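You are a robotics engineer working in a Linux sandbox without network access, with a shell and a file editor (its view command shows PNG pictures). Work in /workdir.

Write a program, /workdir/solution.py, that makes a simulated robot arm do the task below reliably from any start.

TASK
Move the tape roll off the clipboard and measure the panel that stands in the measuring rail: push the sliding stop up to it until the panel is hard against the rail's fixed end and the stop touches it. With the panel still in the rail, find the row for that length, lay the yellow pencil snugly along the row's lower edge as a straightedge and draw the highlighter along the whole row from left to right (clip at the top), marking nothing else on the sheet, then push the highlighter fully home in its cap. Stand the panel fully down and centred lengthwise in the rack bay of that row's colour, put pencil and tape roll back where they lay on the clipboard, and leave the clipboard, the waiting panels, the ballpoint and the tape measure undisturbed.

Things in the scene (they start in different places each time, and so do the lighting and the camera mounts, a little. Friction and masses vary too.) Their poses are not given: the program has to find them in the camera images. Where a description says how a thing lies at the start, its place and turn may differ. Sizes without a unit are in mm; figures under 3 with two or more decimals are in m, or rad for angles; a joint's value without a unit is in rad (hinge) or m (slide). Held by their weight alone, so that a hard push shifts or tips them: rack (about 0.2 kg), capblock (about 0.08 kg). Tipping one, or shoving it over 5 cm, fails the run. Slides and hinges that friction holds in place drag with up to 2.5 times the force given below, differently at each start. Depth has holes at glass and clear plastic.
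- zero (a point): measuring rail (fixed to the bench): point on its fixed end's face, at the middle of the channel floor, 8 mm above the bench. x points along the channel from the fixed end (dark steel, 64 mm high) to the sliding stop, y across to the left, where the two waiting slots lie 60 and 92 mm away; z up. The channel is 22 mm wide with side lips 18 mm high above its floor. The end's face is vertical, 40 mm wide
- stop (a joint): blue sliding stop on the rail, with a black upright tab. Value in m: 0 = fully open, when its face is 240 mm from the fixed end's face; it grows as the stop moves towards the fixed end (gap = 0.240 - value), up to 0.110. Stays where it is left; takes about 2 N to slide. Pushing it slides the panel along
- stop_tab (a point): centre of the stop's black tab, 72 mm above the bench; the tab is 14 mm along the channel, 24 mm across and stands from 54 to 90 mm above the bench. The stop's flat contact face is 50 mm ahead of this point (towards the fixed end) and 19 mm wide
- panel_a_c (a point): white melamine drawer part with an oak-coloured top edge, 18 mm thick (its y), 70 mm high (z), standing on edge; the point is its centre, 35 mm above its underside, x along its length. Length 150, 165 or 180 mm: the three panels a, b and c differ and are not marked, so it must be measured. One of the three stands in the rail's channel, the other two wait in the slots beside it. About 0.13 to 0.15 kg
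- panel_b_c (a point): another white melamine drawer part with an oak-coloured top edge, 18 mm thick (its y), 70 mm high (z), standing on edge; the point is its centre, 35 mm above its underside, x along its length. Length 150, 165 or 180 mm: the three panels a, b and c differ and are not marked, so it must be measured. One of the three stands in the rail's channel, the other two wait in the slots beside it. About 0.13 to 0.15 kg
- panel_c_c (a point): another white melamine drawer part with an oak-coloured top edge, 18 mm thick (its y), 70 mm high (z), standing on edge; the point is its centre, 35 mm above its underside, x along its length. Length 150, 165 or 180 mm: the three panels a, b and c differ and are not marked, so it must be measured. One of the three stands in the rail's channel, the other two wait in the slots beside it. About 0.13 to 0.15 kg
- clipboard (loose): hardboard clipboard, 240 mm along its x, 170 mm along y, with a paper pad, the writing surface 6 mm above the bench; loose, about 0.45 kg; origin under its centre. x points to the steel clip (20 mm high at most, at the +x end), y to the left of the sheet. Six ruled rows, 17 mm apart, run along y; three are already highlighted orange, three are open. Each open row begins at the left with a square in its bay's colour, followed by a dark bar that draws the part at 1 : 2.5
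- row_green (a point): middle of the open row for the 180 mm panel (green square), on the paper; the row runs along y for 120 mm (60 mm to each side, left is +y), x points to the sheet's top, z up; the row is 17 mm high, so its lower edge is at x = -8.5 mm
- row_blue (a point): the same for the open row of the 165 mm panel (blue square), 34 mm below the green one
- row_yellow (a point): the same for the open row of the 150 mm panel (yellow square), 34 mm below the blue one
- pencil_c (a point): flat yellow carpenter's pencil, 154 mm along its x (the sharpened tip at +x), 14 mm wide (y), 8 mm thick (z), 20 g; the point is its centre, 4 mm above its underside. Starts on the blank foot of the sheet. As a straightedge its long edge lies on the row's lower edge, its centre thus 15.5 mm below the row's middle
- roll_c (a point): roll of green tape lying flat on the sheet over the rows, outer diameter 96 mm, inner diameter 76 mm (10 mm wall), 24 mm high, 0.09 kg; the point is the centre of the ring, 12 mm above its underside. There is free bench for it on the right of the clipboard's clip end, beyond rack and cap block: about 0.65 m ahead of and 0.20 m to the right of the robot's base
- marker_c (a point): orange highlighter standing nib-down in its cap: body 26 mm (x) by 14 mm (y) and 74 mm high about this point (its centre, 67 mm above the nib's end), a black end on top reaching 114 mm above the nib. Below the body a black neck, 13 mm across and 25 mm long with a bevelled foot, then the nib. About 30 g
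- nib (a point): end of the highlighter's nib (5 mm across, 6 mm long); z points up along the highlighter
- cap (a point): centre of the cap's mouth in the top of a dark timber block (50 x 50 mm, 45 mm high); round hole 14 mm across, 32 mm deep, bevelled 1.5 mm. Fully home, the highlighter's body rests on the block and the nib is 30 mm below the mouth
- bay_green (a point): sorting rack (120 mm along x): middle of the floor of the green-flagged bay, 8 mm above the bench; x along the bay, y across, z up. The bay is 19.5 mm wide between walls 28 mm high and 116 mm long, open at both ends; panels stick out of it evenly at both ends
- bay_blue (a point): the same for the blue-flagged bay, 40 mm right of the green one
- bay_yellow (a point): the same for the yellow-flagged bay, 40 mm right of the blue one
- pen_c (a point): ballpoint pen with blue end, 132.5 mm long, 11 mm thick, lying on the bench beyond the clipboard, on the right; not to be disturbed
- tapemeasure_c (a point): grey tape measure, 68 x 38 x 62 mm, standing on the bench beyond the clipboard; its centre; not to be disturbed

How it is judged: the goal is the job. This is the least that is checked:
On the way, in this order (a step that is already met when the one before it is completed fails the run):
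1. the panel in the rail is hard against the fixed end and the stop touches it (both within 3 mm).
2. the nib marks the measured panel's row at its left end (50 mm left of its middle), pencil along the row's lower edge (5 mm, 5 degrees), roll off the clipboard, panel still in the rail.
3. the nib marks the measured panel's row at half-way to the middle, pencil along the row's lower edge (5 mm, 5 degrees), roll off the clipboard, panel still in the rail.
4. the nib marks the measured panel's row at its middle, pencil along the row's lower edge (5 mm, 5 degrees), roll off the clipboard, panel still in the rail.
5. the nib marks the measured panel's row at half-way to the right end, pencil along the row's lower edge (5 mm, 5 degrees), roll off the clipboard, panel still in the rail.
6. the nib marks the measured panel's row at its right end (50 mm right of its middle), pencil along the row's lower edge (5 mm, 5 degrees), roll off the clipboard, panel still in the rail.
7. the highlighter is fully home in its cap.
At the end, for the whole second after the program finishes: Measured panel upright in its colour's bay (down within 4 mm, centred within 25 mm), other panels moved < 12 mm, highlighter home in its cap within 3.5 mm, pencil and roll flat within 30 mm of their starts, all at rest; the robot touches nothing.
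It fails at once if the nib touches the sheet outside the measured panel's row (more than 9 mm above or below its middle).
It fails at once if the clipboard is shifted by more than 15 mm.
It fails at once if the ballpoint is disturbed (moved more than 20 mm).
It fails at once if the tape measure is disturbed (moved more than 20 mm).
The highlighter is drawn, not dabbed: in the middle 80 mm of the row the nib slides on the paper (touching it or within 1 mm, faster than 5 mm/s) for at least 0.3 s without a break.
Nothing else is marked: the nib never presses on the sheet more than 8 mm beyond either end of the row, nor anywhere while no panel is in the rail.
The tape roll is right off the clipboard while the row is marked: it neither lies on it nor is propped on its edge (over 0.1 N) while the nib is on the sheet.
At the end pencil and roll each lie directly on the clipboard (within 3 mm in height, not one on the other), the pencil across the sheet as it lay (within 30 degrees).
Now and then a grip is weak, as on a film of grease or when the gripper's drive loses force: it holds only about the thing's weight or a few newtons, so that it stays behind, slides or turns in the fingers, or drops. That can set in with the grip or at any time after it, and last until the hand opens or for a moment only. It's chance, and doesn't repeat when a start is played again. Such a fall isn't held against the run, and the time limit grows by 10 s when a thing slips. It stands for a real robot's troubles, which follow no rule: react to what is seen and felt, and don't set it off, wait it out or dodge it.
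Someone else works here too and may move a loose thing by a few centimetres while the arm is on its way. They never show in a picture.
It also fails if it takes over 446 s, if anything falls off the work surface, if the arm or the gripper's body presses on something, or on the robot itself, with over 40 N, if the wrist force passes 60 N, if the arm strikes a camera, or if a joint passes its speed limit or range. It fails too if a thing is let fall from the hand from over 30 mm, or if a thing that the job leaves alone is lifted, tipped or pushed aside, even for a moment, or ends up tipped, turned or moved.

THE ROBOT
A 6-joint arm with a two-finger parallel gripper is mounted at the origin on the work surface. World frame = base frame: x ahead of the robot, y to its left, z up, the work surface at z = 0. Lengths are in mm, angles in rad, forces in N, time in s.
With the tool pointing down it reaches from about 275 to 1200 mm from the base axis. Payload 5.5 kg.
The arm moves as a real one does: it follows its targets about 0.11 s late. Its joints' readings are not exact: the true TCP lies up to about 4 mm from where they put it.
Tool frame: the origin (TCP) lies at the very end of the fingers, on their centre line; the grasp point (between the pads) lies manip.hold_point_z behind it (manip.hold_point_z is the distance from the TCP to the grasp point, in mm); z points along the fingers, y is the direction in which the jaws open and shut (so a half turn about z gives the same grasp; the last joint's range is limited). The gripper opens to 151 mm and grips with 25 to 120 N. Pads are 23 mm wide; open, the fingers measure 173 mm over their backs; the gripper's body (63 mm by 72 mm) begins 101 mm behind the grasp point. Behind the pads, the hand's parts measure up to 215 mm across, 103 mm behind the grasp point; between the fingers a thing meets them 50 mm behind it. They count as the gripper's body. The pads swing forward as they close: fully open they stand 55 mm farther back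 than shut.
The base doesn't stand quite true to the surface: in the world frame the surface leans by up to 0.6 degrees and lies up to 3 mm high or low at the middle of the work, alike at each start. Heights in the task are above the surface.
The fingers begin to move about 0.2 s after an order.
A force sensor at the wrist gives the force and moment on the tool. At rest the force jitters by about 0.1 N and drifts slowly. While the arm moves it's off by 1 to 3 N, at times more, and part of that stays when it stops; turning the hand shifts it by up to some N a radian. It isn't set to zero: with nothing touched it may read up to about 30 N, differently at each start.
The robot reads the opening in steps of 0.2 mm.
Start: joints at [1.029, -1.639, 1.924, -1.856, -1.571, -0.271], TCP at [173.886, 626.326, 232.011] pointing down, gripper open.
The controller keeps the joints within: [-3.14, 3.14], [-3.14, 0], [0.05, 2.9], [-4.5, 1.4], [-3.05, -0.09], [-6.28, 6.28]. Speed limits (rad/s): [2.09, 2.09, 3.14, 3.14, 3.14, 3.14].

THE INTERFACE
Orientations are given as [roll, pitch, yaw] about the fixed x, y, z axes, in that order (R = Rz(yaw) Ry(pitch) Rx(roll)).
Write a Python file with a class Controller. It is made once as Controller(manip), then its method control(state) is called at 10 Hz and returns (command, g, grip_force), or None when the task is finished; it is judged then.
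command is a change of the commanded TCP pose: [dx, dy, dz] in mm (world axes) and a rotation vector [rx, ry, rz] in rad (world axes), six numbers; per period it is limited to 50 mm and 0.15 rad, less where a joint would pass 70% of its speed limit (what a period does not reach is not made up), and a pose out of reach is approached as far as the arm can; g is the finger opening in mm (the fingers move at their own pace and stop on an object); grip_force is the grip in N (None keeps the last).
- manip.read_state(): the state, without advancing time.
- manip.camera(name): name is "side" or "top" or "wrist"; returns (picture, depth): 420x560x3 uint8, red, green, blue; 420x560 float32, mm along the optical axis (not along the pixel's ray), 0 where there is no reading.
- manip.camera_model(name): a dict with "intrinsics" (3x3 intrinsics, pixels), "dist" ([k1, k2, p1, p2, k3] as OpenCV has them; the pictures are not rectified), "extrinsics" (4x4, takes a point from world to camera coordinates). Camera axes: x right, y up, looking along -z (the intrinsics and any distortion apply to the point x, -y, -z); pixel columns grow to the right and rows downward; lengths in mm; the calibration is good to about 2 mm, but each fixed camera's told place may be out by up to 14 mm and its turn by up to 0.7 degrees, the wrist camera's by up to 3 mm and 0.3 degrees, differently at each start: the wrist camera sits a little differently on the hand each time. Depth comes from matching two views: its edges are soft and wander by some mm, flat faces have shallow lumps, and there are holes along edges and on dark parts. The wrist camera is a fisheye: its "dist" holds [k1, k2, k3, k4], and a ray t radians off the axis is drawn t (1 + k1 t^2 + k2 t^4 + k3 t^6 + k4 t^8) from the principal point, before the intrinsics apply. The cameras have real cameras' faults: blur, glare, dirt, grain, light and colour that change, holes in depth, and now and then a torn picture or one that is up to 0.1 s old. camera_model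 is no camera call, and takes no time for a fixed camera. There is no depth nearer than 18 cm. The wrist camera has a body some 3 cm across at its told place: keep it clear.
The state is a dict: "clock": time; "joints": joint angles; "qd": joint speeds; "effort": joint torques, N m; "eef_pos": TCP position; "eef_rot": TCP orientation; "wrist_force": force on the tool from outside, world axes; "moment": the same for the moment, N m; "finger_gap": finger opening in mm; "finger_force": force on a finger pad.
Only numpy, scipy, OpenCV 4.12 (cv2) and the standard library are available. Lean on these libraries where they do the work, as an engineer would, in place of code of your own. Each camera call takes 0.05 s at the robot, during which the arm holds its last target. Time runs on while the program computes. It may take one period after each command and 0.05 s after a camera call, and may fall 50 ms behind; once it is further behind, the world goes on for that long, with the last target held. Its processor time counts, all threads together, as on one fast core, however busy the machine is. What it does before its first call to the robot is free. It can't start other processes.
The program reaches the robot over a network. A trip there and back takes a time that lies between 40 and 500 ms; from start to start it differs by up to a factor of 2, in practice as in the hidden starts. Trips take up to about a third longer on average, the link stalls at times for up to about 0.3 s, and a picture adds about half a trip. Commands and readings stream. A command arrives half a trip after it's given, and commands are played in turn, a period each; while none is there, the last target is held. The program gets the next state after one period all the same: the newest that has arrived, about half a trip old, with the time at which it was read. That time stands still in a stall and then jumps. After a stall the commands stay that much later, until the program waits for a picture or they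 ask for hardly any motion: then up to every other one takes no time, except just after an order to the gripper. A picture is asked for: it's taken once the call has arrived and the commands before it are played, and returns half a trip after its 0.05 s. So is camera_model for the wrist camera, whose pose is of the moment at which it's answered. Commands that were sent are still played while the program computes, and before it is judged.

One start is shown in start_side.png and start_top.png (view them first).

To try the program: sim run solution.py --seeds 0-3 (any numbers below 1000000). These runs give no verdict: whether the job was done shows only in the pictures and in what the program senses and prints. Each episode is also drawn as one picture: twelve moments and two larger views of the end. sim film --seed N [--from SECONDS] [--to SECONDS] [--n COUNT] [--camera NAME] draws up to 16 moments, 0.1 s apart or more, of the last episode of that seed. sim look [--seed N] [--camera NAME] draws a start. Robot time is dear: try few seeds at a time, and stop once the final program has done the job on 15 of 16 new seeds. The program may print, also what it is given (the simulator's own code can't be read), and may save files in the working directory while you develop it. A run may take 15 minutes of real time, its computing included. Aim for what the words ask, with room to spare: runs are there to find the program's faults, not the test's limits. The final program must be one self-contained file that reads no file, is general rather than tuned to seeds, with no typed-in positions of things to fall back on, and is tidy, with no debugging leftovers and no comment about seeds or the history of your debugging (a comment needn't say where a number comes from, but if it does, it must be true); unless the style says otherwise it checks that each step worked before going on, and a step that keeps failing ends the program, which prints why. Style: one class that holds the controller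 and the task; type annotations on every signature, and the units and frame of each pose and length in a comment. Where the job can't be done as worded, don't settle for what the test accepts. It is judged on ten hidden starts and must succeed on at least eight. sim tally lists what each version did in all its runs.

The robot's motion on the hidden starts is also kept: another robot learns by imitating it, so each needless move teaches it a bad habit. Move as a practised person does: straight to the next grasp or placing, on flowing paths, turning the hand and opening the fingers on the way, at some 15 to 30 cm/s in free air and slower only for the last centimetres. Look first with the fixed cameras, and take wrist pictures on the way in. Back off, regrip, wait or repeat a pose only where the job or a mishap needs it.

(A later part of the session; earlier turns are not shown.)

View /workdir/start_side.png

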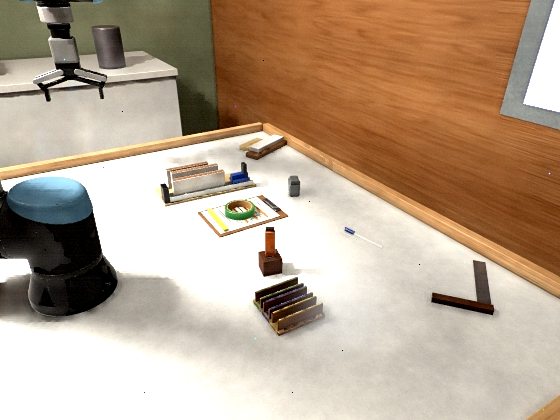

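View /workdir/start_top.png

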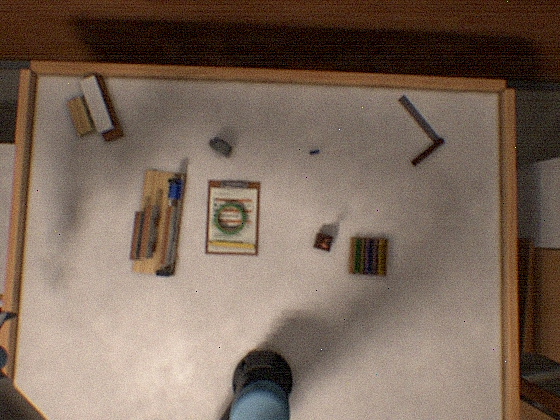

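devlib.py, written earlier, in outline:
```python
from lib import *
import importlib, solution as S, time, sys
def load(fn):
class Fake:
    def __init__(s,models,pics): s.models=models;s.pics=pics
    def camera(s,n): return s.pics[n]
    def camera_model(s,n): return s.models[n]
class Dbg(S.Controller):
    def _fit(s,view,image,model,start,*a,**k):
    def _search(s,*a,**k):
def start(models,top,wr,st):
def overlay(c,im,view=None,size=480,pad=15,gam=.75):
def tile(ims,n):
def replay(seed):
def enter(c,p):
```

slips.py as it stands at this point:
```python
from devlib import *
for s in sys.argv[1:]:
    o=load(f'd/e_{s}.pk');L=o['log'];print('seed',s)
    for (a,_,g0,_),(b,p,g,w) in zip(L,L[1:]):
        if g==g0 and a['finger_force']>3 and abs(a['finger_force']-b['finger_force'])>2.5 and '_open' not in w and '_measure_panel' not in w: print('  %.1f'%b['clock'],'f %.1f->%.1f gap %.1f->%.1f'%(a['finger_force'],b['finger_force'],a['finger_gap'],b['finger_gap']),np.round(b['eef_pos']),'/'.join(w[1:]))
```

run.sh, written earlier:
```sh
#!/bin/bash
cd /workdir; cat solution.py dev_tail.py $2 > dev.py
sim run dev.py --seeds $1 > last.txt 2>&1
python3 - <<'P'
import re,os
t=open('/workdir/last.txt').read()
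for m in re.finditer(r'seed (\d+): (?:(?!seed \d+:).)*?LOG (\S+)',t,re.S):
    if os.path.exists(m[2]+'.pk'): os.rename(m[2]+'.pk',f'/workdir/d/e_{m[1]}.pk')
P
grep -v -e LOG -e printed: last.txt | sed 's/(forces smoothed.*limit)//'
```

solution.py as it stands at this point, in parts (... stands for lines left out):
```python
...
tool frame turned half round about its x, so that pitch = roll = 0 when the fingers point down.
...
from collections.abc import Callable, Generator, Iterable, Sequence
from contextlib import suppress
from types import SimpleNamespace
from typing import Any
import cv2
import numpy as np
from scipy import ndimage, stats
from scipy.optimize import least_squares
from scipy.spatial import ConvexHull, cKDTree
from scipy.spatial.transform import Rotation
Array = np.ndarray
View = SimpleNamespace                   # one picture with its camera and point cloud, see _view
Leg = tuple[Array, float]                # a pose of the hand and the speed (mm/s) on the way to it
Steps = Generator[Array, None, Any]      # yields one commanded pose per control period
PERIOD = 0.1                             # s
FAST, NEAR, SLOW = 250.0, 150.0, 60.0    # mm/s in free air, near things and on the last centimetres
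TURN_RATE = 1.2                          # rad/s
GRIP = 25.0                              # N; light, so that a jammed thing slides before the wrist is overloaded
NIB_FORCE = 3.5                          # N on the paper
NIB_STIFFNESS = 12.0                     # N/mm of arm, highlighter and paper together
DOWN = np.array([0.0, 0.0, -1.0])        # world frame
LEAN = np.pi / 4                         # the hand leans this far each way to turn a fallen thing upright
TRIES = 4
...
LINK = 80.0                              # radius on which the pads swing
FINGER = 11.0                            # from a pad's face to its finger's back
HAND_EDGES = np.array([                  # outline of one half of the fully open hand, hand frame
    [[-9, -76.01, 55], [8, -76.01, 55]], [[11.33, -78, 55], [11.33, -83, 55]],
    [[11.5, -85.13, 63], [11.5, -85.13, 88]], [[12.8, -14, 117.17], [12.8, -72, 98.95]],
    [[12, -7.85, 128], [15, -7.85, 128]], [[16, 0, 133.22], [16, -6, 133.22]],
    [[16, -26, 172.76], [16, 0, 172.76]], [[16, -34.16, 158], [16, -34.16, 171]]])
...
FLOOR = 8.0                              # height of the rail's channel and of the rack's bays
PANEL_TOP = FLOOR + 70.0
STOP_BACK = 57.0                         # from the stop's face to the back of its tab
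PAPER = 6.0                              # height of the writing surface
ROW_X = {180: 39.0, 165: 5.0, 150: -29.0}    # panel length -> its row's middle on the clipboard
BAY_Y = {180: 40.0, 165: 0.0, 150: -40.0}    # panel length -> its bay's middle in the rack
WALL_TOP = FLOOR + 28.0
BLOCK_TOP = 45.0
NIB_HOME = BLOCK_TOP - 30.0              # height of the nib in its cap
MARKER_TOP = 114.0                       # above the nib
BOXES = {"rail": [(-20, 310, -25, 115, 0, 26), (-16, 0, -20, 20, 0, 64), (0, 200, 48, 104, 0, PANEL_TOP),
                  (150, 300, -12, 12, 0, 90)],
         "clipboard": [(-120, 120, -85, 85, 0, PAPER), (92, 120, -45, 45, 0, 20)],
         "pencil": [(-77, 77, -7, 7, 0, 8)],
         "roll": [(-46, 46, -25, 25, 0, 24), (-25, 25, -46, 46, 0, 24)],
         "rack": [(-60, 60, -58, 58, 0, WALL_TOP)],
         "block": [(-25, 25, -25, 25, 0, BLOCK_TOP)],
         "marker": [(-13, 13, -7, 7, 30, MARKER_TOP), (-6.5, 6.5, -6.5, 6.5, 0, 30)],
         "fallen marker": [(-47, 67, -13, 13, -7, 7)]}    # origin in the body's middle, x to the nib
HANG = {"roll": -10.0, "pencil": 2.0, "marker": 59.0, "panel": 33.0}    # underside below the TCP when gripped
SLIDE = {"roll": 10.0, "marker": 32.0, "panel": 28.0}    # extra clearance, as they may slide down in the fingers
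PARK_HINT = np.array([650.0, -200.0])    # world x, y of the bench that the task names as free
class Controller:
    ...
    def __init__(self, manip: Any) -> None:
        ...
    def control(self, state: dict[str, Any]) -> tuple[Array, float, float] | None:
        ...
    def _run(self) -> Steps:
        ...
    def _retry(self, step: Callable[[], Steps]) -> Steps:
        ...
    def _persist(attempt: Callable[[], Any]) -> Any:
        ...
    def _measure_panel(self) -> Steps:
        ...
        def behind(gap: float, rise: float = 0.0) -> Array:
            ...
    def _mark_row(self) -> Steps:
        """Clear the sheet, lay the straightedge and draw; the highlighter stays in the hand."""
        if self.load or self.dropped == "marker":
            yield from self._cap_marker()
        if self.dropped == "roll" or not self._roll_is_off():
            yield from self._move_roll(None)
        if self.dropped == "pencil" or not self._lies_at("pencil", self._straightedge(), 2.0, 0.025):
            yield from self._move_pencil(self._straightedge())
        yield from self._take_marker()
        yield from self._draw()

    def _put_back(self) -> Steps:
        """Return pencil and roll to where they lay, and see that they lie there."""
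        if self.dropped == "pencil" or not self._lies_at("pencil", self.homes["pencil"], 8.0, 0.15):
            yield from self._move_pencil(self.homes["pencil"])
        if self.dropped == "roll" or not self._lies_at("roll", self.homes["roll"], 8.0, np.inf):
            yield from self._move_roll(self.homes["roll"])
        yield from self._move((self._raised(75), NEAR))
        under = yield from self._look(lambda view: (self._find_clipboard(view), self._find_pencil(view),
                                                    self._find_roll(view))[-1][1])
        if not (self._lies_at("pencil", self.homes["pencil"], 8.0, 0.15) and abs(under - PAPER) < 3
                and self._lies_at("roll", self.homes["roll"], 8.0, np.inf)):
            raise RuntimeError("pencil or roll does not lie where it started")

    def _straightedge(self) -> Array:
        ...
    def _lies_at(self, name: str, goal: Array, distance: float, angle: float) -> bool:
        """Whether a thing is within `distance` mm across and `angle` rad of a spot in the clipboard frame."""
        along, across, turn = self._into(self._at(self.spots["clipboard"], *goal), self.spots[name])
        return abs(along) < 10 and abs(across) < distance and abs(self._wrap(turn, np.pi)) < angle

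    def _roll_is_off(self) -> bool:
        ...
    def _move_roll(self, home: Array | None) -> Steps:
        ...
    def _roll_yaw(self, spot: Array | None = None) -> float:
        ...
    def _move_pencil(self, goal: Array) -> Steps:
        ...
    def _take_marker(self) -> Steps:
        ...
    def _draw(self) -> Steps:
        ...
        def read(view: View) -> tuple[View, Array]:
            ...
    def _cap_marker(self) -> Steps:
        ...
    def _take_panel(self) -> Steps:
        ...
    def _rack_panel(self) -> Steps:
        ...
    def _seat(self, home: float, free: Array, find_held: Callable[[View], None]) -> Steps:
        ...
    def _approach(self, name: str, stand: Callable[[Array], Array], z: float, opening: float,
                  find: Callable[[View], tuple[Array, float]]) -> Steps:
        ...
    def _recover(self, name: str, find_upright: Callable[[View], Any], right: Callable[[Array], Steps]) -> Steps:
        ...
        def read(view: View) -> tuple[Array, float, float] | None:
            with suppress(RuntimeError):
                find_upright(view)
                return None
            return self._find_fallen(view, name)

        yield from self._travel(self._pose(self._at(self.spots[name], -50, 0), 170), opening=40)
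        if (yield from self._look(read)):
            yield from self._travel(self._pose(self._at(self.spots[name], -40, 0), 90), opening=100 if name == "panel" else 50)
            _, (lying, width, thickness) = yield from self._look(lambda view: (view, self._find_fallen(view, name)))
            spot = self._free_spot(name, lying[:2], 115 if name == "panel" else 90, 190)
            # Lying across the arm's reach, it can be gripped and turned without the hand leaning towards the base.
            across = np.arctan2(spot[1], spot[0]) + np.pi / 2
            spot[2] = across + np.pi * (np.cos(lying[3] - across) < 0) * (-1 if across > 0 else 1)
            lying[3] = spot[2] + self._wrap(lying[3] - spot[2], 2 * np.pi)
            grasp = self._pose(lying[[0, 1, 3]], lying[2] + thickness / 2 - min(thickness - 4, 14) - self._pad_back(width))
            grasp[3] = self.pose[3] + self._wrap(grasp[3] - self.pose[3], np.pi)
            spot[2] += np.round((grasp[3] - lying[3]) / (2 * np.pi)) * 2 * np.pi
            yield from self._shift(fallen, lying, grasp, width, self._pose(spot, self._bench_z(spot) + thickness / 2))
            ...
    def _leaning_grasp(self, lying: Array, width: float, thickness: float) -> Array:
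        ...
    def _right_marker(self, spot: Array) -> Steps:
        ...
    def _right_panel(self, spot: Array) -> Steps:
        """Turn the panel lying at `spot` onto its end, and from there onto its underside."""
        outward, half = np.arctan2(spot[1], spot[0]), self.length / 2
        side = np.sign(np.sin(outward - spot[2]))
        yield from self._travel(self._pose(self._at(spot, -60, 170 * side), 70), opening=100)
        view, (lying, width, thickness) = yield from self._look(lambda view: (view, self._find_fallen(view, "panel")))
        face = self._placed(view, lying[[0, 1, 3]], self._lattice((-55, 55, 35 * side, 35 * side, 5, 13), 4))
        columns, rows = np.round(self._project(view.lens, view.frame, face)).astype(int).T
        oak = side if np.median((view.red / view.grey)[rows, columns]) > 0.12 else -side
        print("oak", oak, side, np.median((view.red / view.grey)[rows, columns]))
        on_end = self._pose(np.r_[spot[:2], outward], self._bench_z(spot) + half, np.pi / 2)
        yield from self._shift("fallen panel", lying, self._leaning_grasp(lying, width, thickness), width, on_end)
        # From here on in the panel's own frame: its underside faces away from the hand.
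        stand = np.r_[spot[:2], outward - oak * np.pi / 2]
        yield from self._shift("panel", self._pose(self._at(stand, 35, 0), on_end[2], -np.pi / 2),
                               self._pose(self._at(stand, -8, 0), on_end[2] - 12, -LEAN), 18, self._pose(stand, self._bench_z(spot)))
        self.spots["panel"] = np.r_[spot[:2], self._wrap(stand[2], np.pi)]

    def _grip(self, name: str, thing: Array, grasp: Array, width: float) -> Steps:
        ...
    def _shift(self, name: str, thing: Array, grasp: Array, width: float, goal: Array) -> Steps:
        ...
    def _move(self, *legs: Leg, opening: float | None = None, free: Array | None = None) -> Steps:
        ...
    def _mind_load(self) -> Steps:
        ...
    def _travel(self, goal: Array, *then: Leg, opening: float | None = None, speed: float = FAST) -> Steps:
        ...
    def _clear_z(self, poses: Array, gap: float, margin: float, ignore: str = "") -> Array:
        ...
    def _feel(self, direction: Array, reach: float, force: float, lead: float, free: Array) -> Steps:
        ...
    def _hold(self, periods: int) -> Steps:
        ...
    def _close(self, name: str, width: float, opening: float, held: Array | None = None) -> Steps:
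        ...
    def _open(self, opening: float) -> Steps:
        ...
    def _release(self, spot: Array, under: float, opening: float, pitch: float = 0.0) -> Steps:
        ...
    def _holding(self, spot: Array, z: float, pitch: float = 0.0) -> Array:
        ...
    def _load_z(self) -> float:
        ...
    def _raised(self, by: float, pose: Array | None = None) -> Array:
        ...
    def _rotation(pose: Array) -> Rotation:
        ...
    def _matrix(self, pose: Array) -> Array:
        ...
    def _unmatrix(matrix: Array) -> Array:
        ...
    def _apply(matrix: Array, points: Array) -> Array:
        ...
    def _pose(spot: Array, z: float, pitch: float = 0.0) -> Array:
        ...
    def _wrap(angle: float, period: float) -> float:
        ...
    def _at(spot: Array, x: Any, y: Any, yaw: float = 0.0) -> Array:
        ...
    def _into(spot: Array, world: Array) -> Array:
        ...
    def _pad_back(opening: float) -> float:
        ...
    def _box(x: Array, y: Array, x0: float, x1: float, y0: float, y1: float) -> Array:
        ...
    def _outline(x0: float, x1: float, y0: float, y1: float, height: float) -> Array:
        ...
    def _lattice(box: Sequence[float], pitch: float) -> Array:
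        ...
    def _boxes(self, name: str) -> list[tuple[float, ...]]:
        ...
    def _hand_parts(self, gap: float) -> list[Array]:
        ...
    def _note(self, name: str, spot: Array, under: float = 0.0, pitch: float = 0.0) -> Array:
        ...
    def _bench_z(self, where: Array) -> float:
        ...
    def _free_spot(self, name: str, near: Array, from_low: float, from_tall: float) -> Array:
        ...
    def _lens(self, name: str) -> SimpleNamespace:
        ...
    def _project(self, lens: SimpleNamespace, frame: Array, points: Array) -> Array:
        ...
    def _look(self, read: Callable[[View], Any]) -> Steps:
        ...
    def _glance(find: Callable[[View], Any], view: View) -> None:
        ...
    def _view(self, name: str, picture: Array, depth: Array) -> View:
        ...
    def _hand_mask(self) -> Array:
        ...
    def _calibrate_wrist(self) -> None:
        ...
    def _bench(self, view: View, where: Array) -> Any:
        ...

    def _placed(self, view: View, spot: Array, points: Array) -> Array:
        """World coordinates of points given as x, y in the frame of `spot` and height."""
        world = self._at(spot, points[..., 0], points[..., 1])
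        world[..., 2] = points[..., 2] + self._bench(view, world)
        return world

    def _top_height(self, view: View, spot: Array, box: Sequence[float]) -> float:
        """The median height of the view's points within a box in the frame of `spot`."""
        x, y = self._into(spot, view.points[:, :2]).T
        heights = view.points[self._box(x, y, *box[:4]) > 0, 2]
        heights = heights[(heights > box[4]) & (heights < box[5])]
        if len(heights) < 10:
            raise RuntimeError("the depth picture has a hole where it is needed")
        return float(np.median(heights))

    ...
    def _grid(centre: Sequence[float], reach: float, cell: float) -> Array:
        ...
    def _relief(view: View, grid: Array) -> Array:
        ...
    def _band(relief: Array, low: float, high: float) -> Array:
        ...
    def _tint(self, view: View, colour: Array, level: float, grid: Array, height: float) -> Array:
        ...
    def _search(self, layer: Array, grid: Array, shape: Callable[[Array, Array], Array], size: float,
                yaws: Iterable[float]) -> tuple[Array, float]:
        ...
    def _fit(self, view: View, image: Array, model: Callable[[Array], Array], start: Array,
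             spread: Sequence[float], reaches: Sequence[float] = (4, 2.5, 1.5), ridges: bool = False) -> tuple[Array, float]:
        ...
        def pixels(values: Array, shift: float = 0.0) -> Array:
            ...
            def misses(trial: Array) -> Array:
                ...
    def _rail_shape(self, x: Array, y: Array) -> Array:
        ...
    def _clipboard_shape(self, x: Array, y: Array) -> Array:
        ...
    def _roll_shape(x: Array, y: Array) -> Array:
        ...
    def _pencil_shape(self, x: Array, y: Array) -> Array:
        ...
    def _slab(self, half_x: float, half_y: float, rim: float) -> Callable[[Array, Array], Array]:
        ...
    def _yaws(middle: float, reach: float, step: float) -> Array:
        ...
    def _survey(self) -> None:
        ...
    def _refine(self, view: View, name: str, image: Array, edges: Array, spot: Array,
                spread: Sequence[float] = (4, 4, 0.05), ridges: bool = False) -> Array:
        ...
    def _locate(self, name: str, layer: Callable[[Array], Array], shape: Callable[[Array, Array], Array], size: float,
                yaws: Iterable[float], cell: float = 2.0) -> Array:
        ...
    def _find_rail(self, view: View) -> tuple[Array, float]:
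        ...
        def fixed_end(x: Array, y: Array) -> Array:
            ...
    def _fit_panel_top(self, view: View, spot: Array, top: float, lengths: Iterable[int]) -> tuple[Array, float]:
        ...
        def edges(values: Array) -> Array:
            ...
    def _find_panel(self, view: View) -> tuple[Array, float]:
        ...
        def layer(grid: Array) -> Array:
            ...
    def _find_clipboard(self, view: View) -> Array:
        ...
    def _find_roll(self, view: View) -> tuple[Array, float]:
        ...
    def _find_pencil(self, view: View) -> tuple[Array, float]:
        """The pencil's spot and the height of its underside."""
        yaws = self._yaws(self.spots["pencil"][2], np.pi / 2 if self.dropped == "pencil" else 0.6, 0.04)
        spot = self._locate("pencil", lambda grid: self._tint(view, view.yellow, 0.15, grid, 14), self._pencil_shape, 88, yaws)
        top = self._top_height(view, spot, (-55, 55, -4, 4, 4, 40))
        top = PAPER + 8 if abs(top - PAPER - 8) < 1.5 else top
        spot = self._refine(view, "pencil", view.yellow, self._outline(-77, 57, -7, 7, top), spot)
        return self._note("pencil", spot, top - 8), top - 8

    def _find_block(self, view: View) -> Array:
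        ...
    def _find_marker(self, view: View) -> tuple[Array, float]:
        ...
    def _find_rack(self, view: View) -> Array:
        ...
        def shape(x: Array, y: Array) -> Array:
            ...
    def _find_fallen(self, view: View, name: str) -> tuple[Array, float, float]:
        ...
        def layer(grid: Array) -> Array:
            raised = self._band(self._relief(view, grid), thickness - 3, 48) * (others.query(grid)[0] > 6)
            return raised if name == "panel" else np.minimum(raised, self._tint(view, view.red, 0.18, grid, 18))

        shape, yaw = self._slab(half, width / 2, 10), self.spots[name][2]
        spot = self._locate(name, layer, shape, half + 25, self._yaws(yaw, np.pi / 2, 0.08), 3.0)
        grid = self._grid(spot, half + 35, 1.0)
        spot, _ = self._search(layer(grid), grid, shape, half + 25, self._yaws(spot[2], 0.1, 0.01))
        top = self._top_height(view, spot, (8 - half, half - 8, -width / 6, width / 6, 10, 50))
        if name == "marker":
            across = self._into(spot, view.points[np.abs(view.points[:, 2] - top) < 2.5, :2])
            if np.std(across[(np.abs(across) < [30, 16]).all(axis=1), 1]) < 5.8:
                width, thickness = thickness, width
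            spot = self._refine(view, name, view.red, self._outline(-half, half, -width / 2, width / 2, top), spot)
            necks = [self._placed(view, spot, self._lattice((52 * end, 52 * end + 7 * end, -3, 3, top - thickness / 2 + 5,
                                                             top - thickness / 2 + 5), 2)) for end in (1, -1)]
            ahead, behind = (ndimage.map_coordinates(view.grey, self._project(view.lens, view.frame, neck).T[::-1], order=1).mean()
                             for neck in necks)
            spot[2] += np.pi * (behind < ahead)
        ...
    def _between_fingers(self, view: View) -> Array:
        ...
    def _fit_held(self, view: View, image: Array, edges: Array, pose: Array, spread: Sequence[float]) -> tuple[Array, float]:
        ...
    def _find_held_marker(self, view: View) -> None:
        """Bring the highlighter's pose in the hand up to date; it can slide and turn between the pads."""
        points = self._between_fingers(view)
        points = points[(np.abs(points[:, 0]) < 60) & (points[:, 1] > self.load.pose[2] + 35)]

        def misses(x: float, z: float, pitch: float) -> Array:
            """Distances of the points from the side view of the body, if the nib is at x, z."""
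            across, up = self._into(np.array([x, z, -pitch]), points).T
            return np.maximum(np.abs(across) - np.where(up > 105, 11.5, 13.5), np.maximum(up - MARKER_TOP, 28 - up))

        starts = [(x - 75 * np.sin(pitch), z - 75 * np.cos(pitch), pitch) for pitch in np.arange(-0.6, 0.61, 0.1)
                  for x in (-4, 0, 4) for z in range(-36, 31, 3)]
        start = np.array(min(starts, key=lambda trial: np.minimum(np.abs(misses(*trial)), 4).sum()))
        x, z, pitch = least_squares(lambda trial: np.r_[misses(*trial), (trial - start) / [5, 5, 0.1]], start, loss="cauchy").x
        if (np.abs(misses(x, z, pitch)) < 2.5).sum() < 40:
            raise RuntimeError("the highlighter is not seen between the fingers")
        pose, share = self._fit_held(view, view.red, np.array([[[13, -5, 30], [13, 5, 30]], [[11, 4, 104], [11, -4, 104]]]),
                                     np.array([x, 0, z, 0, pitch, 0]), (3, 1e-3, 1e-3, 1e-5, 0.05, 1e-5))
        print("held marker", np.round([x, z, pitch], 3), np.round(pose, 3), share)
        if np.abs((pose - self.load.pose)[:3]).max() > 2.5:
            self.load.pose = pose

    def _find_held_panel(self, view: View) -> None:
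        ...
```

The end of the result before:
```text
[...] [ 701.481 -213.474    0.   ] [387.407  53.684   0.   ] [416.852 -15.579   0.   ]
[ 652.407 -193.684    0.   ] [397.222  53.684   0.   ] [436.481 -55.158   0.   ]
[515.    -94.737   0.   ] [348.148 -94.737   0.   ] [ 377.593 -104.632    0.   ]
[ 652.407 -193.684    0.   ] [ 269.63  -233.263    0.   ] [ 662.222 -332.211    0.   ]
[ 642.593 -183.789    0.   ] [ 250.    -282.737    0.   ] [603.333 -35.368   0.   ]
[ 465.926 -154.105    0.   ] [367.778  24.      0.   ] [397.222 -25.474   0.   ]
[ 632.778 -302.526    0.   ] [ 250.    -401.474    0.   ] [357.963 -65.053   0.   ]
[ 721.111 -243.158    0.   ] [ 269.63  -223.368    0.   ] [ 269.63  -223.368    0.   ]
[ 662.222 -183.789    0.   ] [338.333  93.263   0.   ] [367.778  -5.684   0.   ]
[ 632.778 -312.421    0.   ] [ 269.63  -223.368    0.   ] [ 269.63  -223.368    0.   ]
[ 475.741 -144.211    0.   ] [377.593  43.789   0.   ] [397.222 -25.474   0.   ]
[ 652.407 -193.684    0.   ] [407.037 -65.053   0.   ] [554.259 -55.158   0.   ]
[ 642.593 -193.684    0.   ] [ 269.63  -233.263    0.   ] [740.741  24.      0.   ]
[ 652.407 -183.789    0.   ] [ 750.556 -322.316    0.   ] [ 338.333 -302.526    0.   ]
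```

```bash
cd /workdir; cat > e2.py <<'E'
exec(open('ed.py').read())
rep("[[[13, -5, 30], [13, 5, 30]], [[11, 4, 104], [11, -4, 104]]]","[[[12.2, -5, 30], [12.2, 5, 30]], [[11.5, 4, 104], [11.5, -4, 104]]]")
between("            across = np.arctan2(spot[1]","            yield from self._shift(fallen",'''            outward = np.arctan2(spot[1], spot[0])
            lying[3] = outward + self._wrap(lying[3] - outward, 2 * np.pi)
            spot[2] = outward + np.copysign(np.pi / 2, lying[3] - outward)
            grasp = self._pose(lying[[0, 1, 3]], lying[2] + thickness / 2 - min(thickness - 4, 14) - self._pad_back(width))
''')
done()
E
python3 e2.py; cat > fuse.py <<'E'
class Controller(Controller):
    def _release(s,*a):
        if s.load.name!='pencil' and not (s.load.name=='roll' and s.length and 'pencil' in s.homes):
            yield from s._hold(6);f0=s.state['wrist_force'].copy();p0=s.pose.copy();out=[]
            for i in range(45):
                f=s.state['wrist_force'][2]-f0[2];out.append((s.state['eef_pos'][2]-p0[2],f))
                if f>42: break
                yield np.r_[p0[:2],max(s.state['eef_pos'][2]-1.3,s.pose[2]-.2),p0[3:]] if 0 else s._raised(-.12)
            print('FUSE',s.load.name,np.round(out[::3],1).tolist())
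            yield s._raised(.5)
        yield from super()._release(*a)
E
time ./run.sh 3-3 fuse.py
```

```text
seed 3: ran (112.88 s, 1.99 s of it while the program computed)
  peaks : {'wrist_N': 42.13, 'joint_speed': 0.38}; upsets: ['rack was moved 25 mm at 15.7 s']
    The panel measures 181.6 mm: it is the 180 mm part
    FUSE roll [[0.0, 0.0], [-0.1, -0.1], [-0.1, 0.2], [-0.4, 0.2], [-0.8, 0.0], [-1.1, 0.3], [-1.4, 3.5], [-1.5, 9.0], [-1.6, 14.9], [-1.7, 20.5], [-1.7, 26.2], [-1.9, 31.6], [-2.0, 36.3], [-2.2, 37.7], [-2.4, 38.0]]
    held marker [-2.5500e-01 -5.8485e+01  9.0000e-03] [ 7.0800e-01  0.0000e+00 -5.8485e+01 -0.0000e+00 -5.0000e-03 -0.0000e+00] 1.0
    nib -0.14455065646877507
    stroke 2.083941668193717 4.0415700188342685 -0.08664739670549747
    held marker [-4.9400e-01 -5.8505e+01  1.1000e-02] [ 5.9400e-01  0.0000e+00 -5.8505e+01  0.0000e+00 -5.0000e-03  0.0000e+00] 1.0
    seat True 0.11275006120184372
    FUSE marker [[0.1, 0.0], [0.1, 0.1], [0.1, 0.8], [-0.0, 8.1], [-0.1, 13.3], [-0.2, 18.2], [-0.3, 23.0], [-0.4, 25.3], [-0.6, 28.8], [-0.7, 31.3], [-1.0, 32.2], [-1.3, 31.7], [-1.6, 35.2], [-2.0, 34.4], [-2.3, 34.8]]
    held panel [-3.19170e+00 -0.00000e+00 -3.29868e+01  0.00000e+00  9.40000e-03
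     -0.00000e+00] 1.0
    seat True 0.9806788588975541
    FUSE panel [[0.0, 0.0], [0.0, -0.4], [0.0, 0.8], [-0.0, 8.5], [-0.1, 14.5], [-0.2, 20.5], [-0.2, 27.6], [-0.3, 33.3], [-0.4, 34.8], [-0.7, 35.4], [-1.0, 37.7], [-1.3, 37.5], [-1.6, 35.9], [-1.9, 37.8], [-2.1, 38.6]]
    Trying again: pencil or roll does not lie where it started
    Done
seed 3 drawn, picture: /workdir/pics/film_27_3.png
1 run

real	2m31.701s
user	0m0.075s
sys	0m0.014s
```

```bash
cd /workdir; cat > t10.py <<'E'
from devlib import *
ims=[]
o,c=replay(sys.argv[1])
for p in o['pics'][2:]:
    w=p['where']
    if '_move_roll' in w or '_move_pencil' in w or '_put_back' in w:
        v=enter(c,p);b=attempt(c._find_clipboard,v);r=attempt(c._find_roll,v);q=attempt(c._find_pencil,v)
        f=lambda r: r if isinstance(r,Exception) else (c._into(c.spots['clipboard'],r[0]),round(r[1],1))
        print(p['state']['clock'],w[2:4],b,f(r),f(q));ims.append(overlay(c,p['im'],v))
save('v.png',tile(ims,4))
E
python3 t10.py 3; python3 slips.py 3
```

View /workdir/v.png

```text
11.6417 ['_mark_row', '_move_roll'] [644.075  21.89    0.128] (array([11.843,  3.363, -0.128]), np.float64(6.0)) (array([-88.349,  21.748,   1.552]), 6.0)
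24.4 ['_mark_row', '_move_pencil'] [644.141  22.385   0.128] the roll is not seen (array([-89.993,   8.575,   1.553]), 6.0)
87.9 ['_put_back', '_move_pencil'] [644.032  21.95    0.129] the roll is not seen (array([23.586,  0.525,  1.57 ]), 6.0)
95.35 ['_put_back', '_move_roll'] [643.192  21.348   0.128] (array([ -17.227, -215.138,   -0.128]), np.float64(-0.1)) (array([-89.41 ,   8.395,   1.551]), 6.0)
102.5583 ['_put_back', '_look'] [644.205  21.924   0.129] (array([11.629,  3.456, -0.129]), np.float64(5.9)) (array([-88.926,  21.18 ,   1.557]), 6.0)
104.55 ['_put_back', '_move_pencil'] [644.325  22.33    0.128] (array([11.638,  3.46 , -0.128]), np.float64(6.0)) (array([-90.338,   7.997,   1.553]), 6.0)
110.4333 ['_put_back', '_look'] [644.295  22.271   0.129] (array([11.549,  3.417, -0.129]), np.float64(5.8)) (array([-89.988,   8.751,   1.552]), 6.0)
seed 3
  10.1 f 5.8->0.4 gap -0.0->-0.0 [581. 271.  73.] _mark_row/_move_roll/_approach/_travel/_move
  22.6 f 14.2->0.0 gap 96.3->111.4 [ 653. -194.  -15.] _mark_row/_move_pencil/_approach/_travel/_move
  30.0 f 25.0->0.0 gap 11.7->27.5 [667.  25.   7.] _mark_row/_take_marker/_approach/_travel/_move
  62.4 f 8.8->0.0 gap 13.9->28.9 [ 438. -274.   68.] _rack_panel/_take_panel/_approach/_travel/_move
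  93.5 f 19.7->0.0 gap 12.4->27.2 [554.  19.   8.] _put_back/_move_roll/_approach/_travel/_move
  101.4 f 14.3->0.0 gap 96.3->111.1 [655.  27.  -4.] _put_back/_move
  109.2 f 19.4->0.0 gap 12.4->27.5 [554.  19.   8.] _put_back/_move
```

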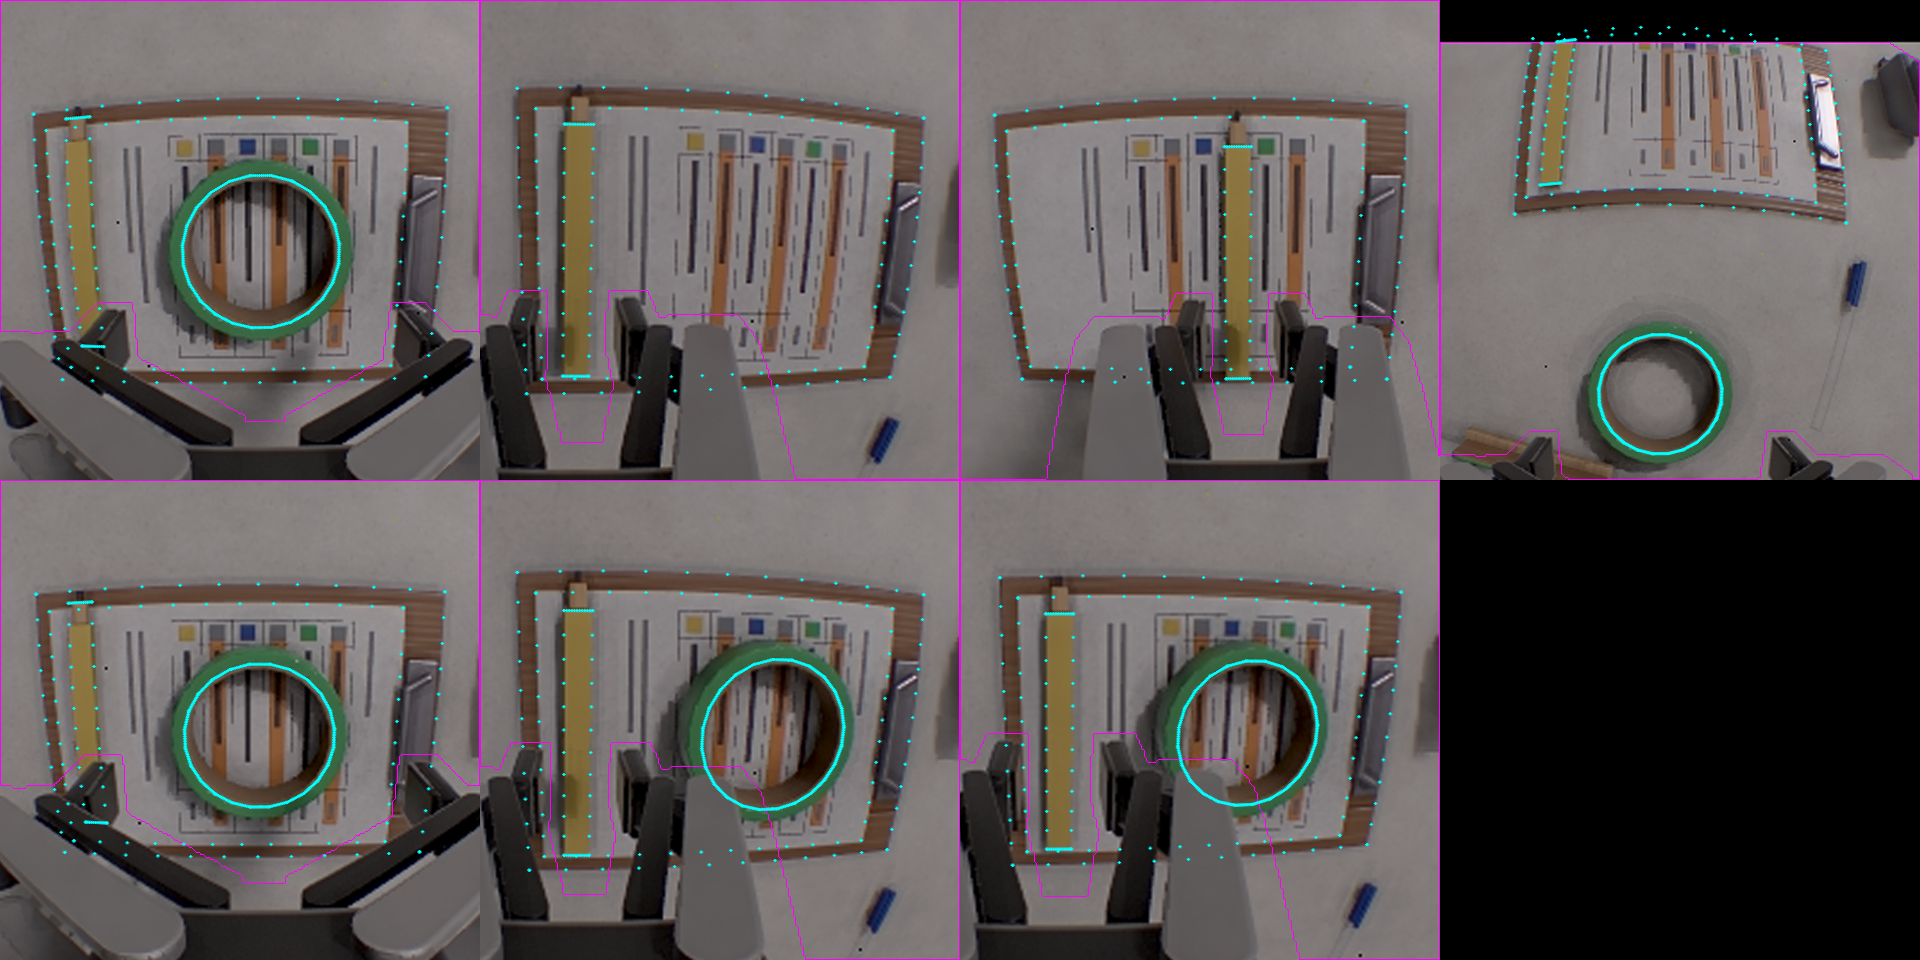

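```bash
cd /workdir; cat > e3.py <<'E'
exec(open('ed.py').read())
rep('''        top = self._top_height(view, spot, (-55, 55, -4, 4, 4, 40))''','''        # Half the paint's own yellowness tells it from the bare wood of the tip.
        paint = self._sample(view, view.yellow / (view.grey + 0.15), spot, (-40, 40, -3, 3, 14, 14))
        grid = self._grid(spot, 120, 1.5)
        spot, _ = self._search(self._tint(view, view.yellow, 0.5 * paint, grid, 14), grid, self._pencil_shape, 88, [spot[2]])
        top = self._top_height(view, spot, (-55, 45, -4, 4, 4, 40))''')
rep('''    def _top_height(''','''    def _sample(self, view: View, image: Array, spot: Array, box: Sequence[float]) -> float:
        """The median of an image over a box in the frame of `spot`, as far as that is visible."""
        pixels = self._project(view.lens, view.frame, self._placed(view, spot, self._lattice(box, 2))).T[::-1]
        visible = ndimage.map_coordinates(view.clear, pixels, order=0)
        if not visible.any():
            raise RuntimeError("the hand hides what is to be seen")
        return float(np.median(ndimage.map_coordinates(image, pixels, order=1)[visible]))

    def _top_height(''')
between("        face = self._placed(view, lying","        on_end =",'''        redness = self._sample(view, view.red / (view.grey + 0.05), lying[[0, 1, 3]], (-55, 55, 35 * side, 35 * side, 5, 13))
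        oak = side if redness > 0.12 else -side
        print("oak", oak, side, redness)
''')
between("            necks = [","            spot[2] += np.pi",'''            ahead, behind = (self._sample(view, view.grey, spot, (x, x + 7, -3, 3, top - 3, top - 3)) for x in (52, -59))
''')
rep("yield from self._move((self._raised(75), NEAR))","yield from self._move((self._pose(self._at(self.pose[[0, 1, 3]], -35, 0), self.pose[2] + 90), NEAR))")
rep("abs(along) < 10","abs(along) < 12")
done()
E
python3 e3.py; python3 t10.py 3
cat > inj.py <<'E'
class Controller(Controller):
    plan=PLAN;n=0;held=0;last=None
    def control(s,st):
        r=super().control(st)
        if r is None: return r
        nm=s.load.shape if s.load else None
        s.held=s.held+1 if nm==s.last else 0;s.last=nm
        if nm and s.plan and s.plan[0][0]==nm and s.held==s.plan[0][1]:
            s.plan=s.plan[1:];s.n=4;s.g=s.load.gap+6;print('INJECT',nm,st['clock'])
        if s.n: s.n-=1;return r[0],s.g,r[2]
        return r
E
(echo "PLAN=[('roll',7),('pencil',8),('marker',15),('panel',16)]"; cat inj.py) > i1.py; time ./run.sh 4-5 i1.py
```

```text
11.6417 ['_mark_row', '_move_roll'] [644.075  21.89    0.128] (array([11.843,  3.363, -0.128]), np.float64(6.0)) (array([-88.601,   8.483,   1.552]), 6.0)
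24.4 ['_mark_row', '_move_pencil'] [644.141  22.385   0.128] the roll is not seen (array([-89.993,   8.575,   1.553]), 6.0)
87.9 ['_put_back', '_move_pencil'] [644.032  21.95    0.129] the roll is not seen (array([23.591,  0.521,  1.57 ]), 6.0)
95.35 ['_put_back', '_move_roll'] [643.192  21.348   0.128] (array([ -17.227, -215.138,   -0.128]), np.float64(-0.1)) (array([-89.41 ,   8.395,   1.551]), 6.0)
102.5583 ['_put_back', '_look'] [644.205  21.924   0.129] (array([11.629,  3.456, -0.129]), np.float64(5.9)) (array([-89.107,   8.347,   1.555]), 6.0)
104.55 ['_put_back', '_move_pencil'] [644.325  22.33    0.128] (array([11.638,  3.46 , -0.128]), np.float64(6.0)) (array([-90.338,   7.997,   1.553]), 6.0)
110.4333 ['_put_back', '_look'] [644.295  22.271   0.129] (array([11.549,  3.417, -0.129]), np.float64(5.8)) (array([-89.988,   8.751,   1.552]), 6.0)
seed 4: stopped at 14.07 s: the force at the wrist passed 60 N (14.07 s, 0.56 s of it while the program computed)
  peaks : {'wrist_N': 60.03, 'joint_speed': 0.34}
    The panel measures 181.6 mm: it is the 180 mm part
    INJECT roll 13.025
seed 5: ran (109.07 s, 3.74 s of it while the program computed)
  peaks : {'wrist_N': 22.24, 'joint_speed': 0.39}
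    The panel measures 180.0 mm: it is the 180 mm part
    INJECT roll 13.5917
    Trying again: the roll slipped from the fingers
    INJECT pencil 28.6167
    INJECT marker 37.7667
    Trying again: the marker slipped from the fingers
    held marker [-1.2340e+00 -5.9981e+01  1.2000e-02] [-3.5600e-01  0.0000e+00 -5.9981e+01  0.0000e+00  1.0000e-03  0.0000e+00] 1.0
    Looking again: the pencil is not seen
    held marker [-7.7200e-01 -6.0085e+01  9.0000e-03] [ -0.487   0.    -60.085   0.      0.      0.   ] 1.0
    Trying again: the pencil is not seen
    held marker [-7.1800e-01 -6.0092e+01  8.0000e-03] [-5.6700e-01  0.0000e+00 -6.0092e+01  0.0000e+00  7.0000e-03  0.0000e+00] 1.0
    seat True -0.04126171669322076
    held marker [-1.2410e+00 -6.0057e+01  1.6000e-02] [ 4.3400e-01  0.0000e+00 -6.0057e+01  0.0000e+00 -1.0000e-02  0.0000e+00] 1.0
    Looking again: the pencil is not seen
    held marker [-8.7600e-01 -6.0031e+01  1.1000e-02] [ 3.1700e-01  0.0000e+00 -6.0031e+01  0.0000e+00 -6.0000e-03  0.0000e+00] 1.0
    Stopped: the pencil is not seen
seed 4 drawn, picture: /workdir/pics/film_29_4.png
seed 5 drawn, picture: /workdir/pics/film_29_5.png
2 run

real	2m28.726s
user	0m0.076s
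sys	0m0.002s
```

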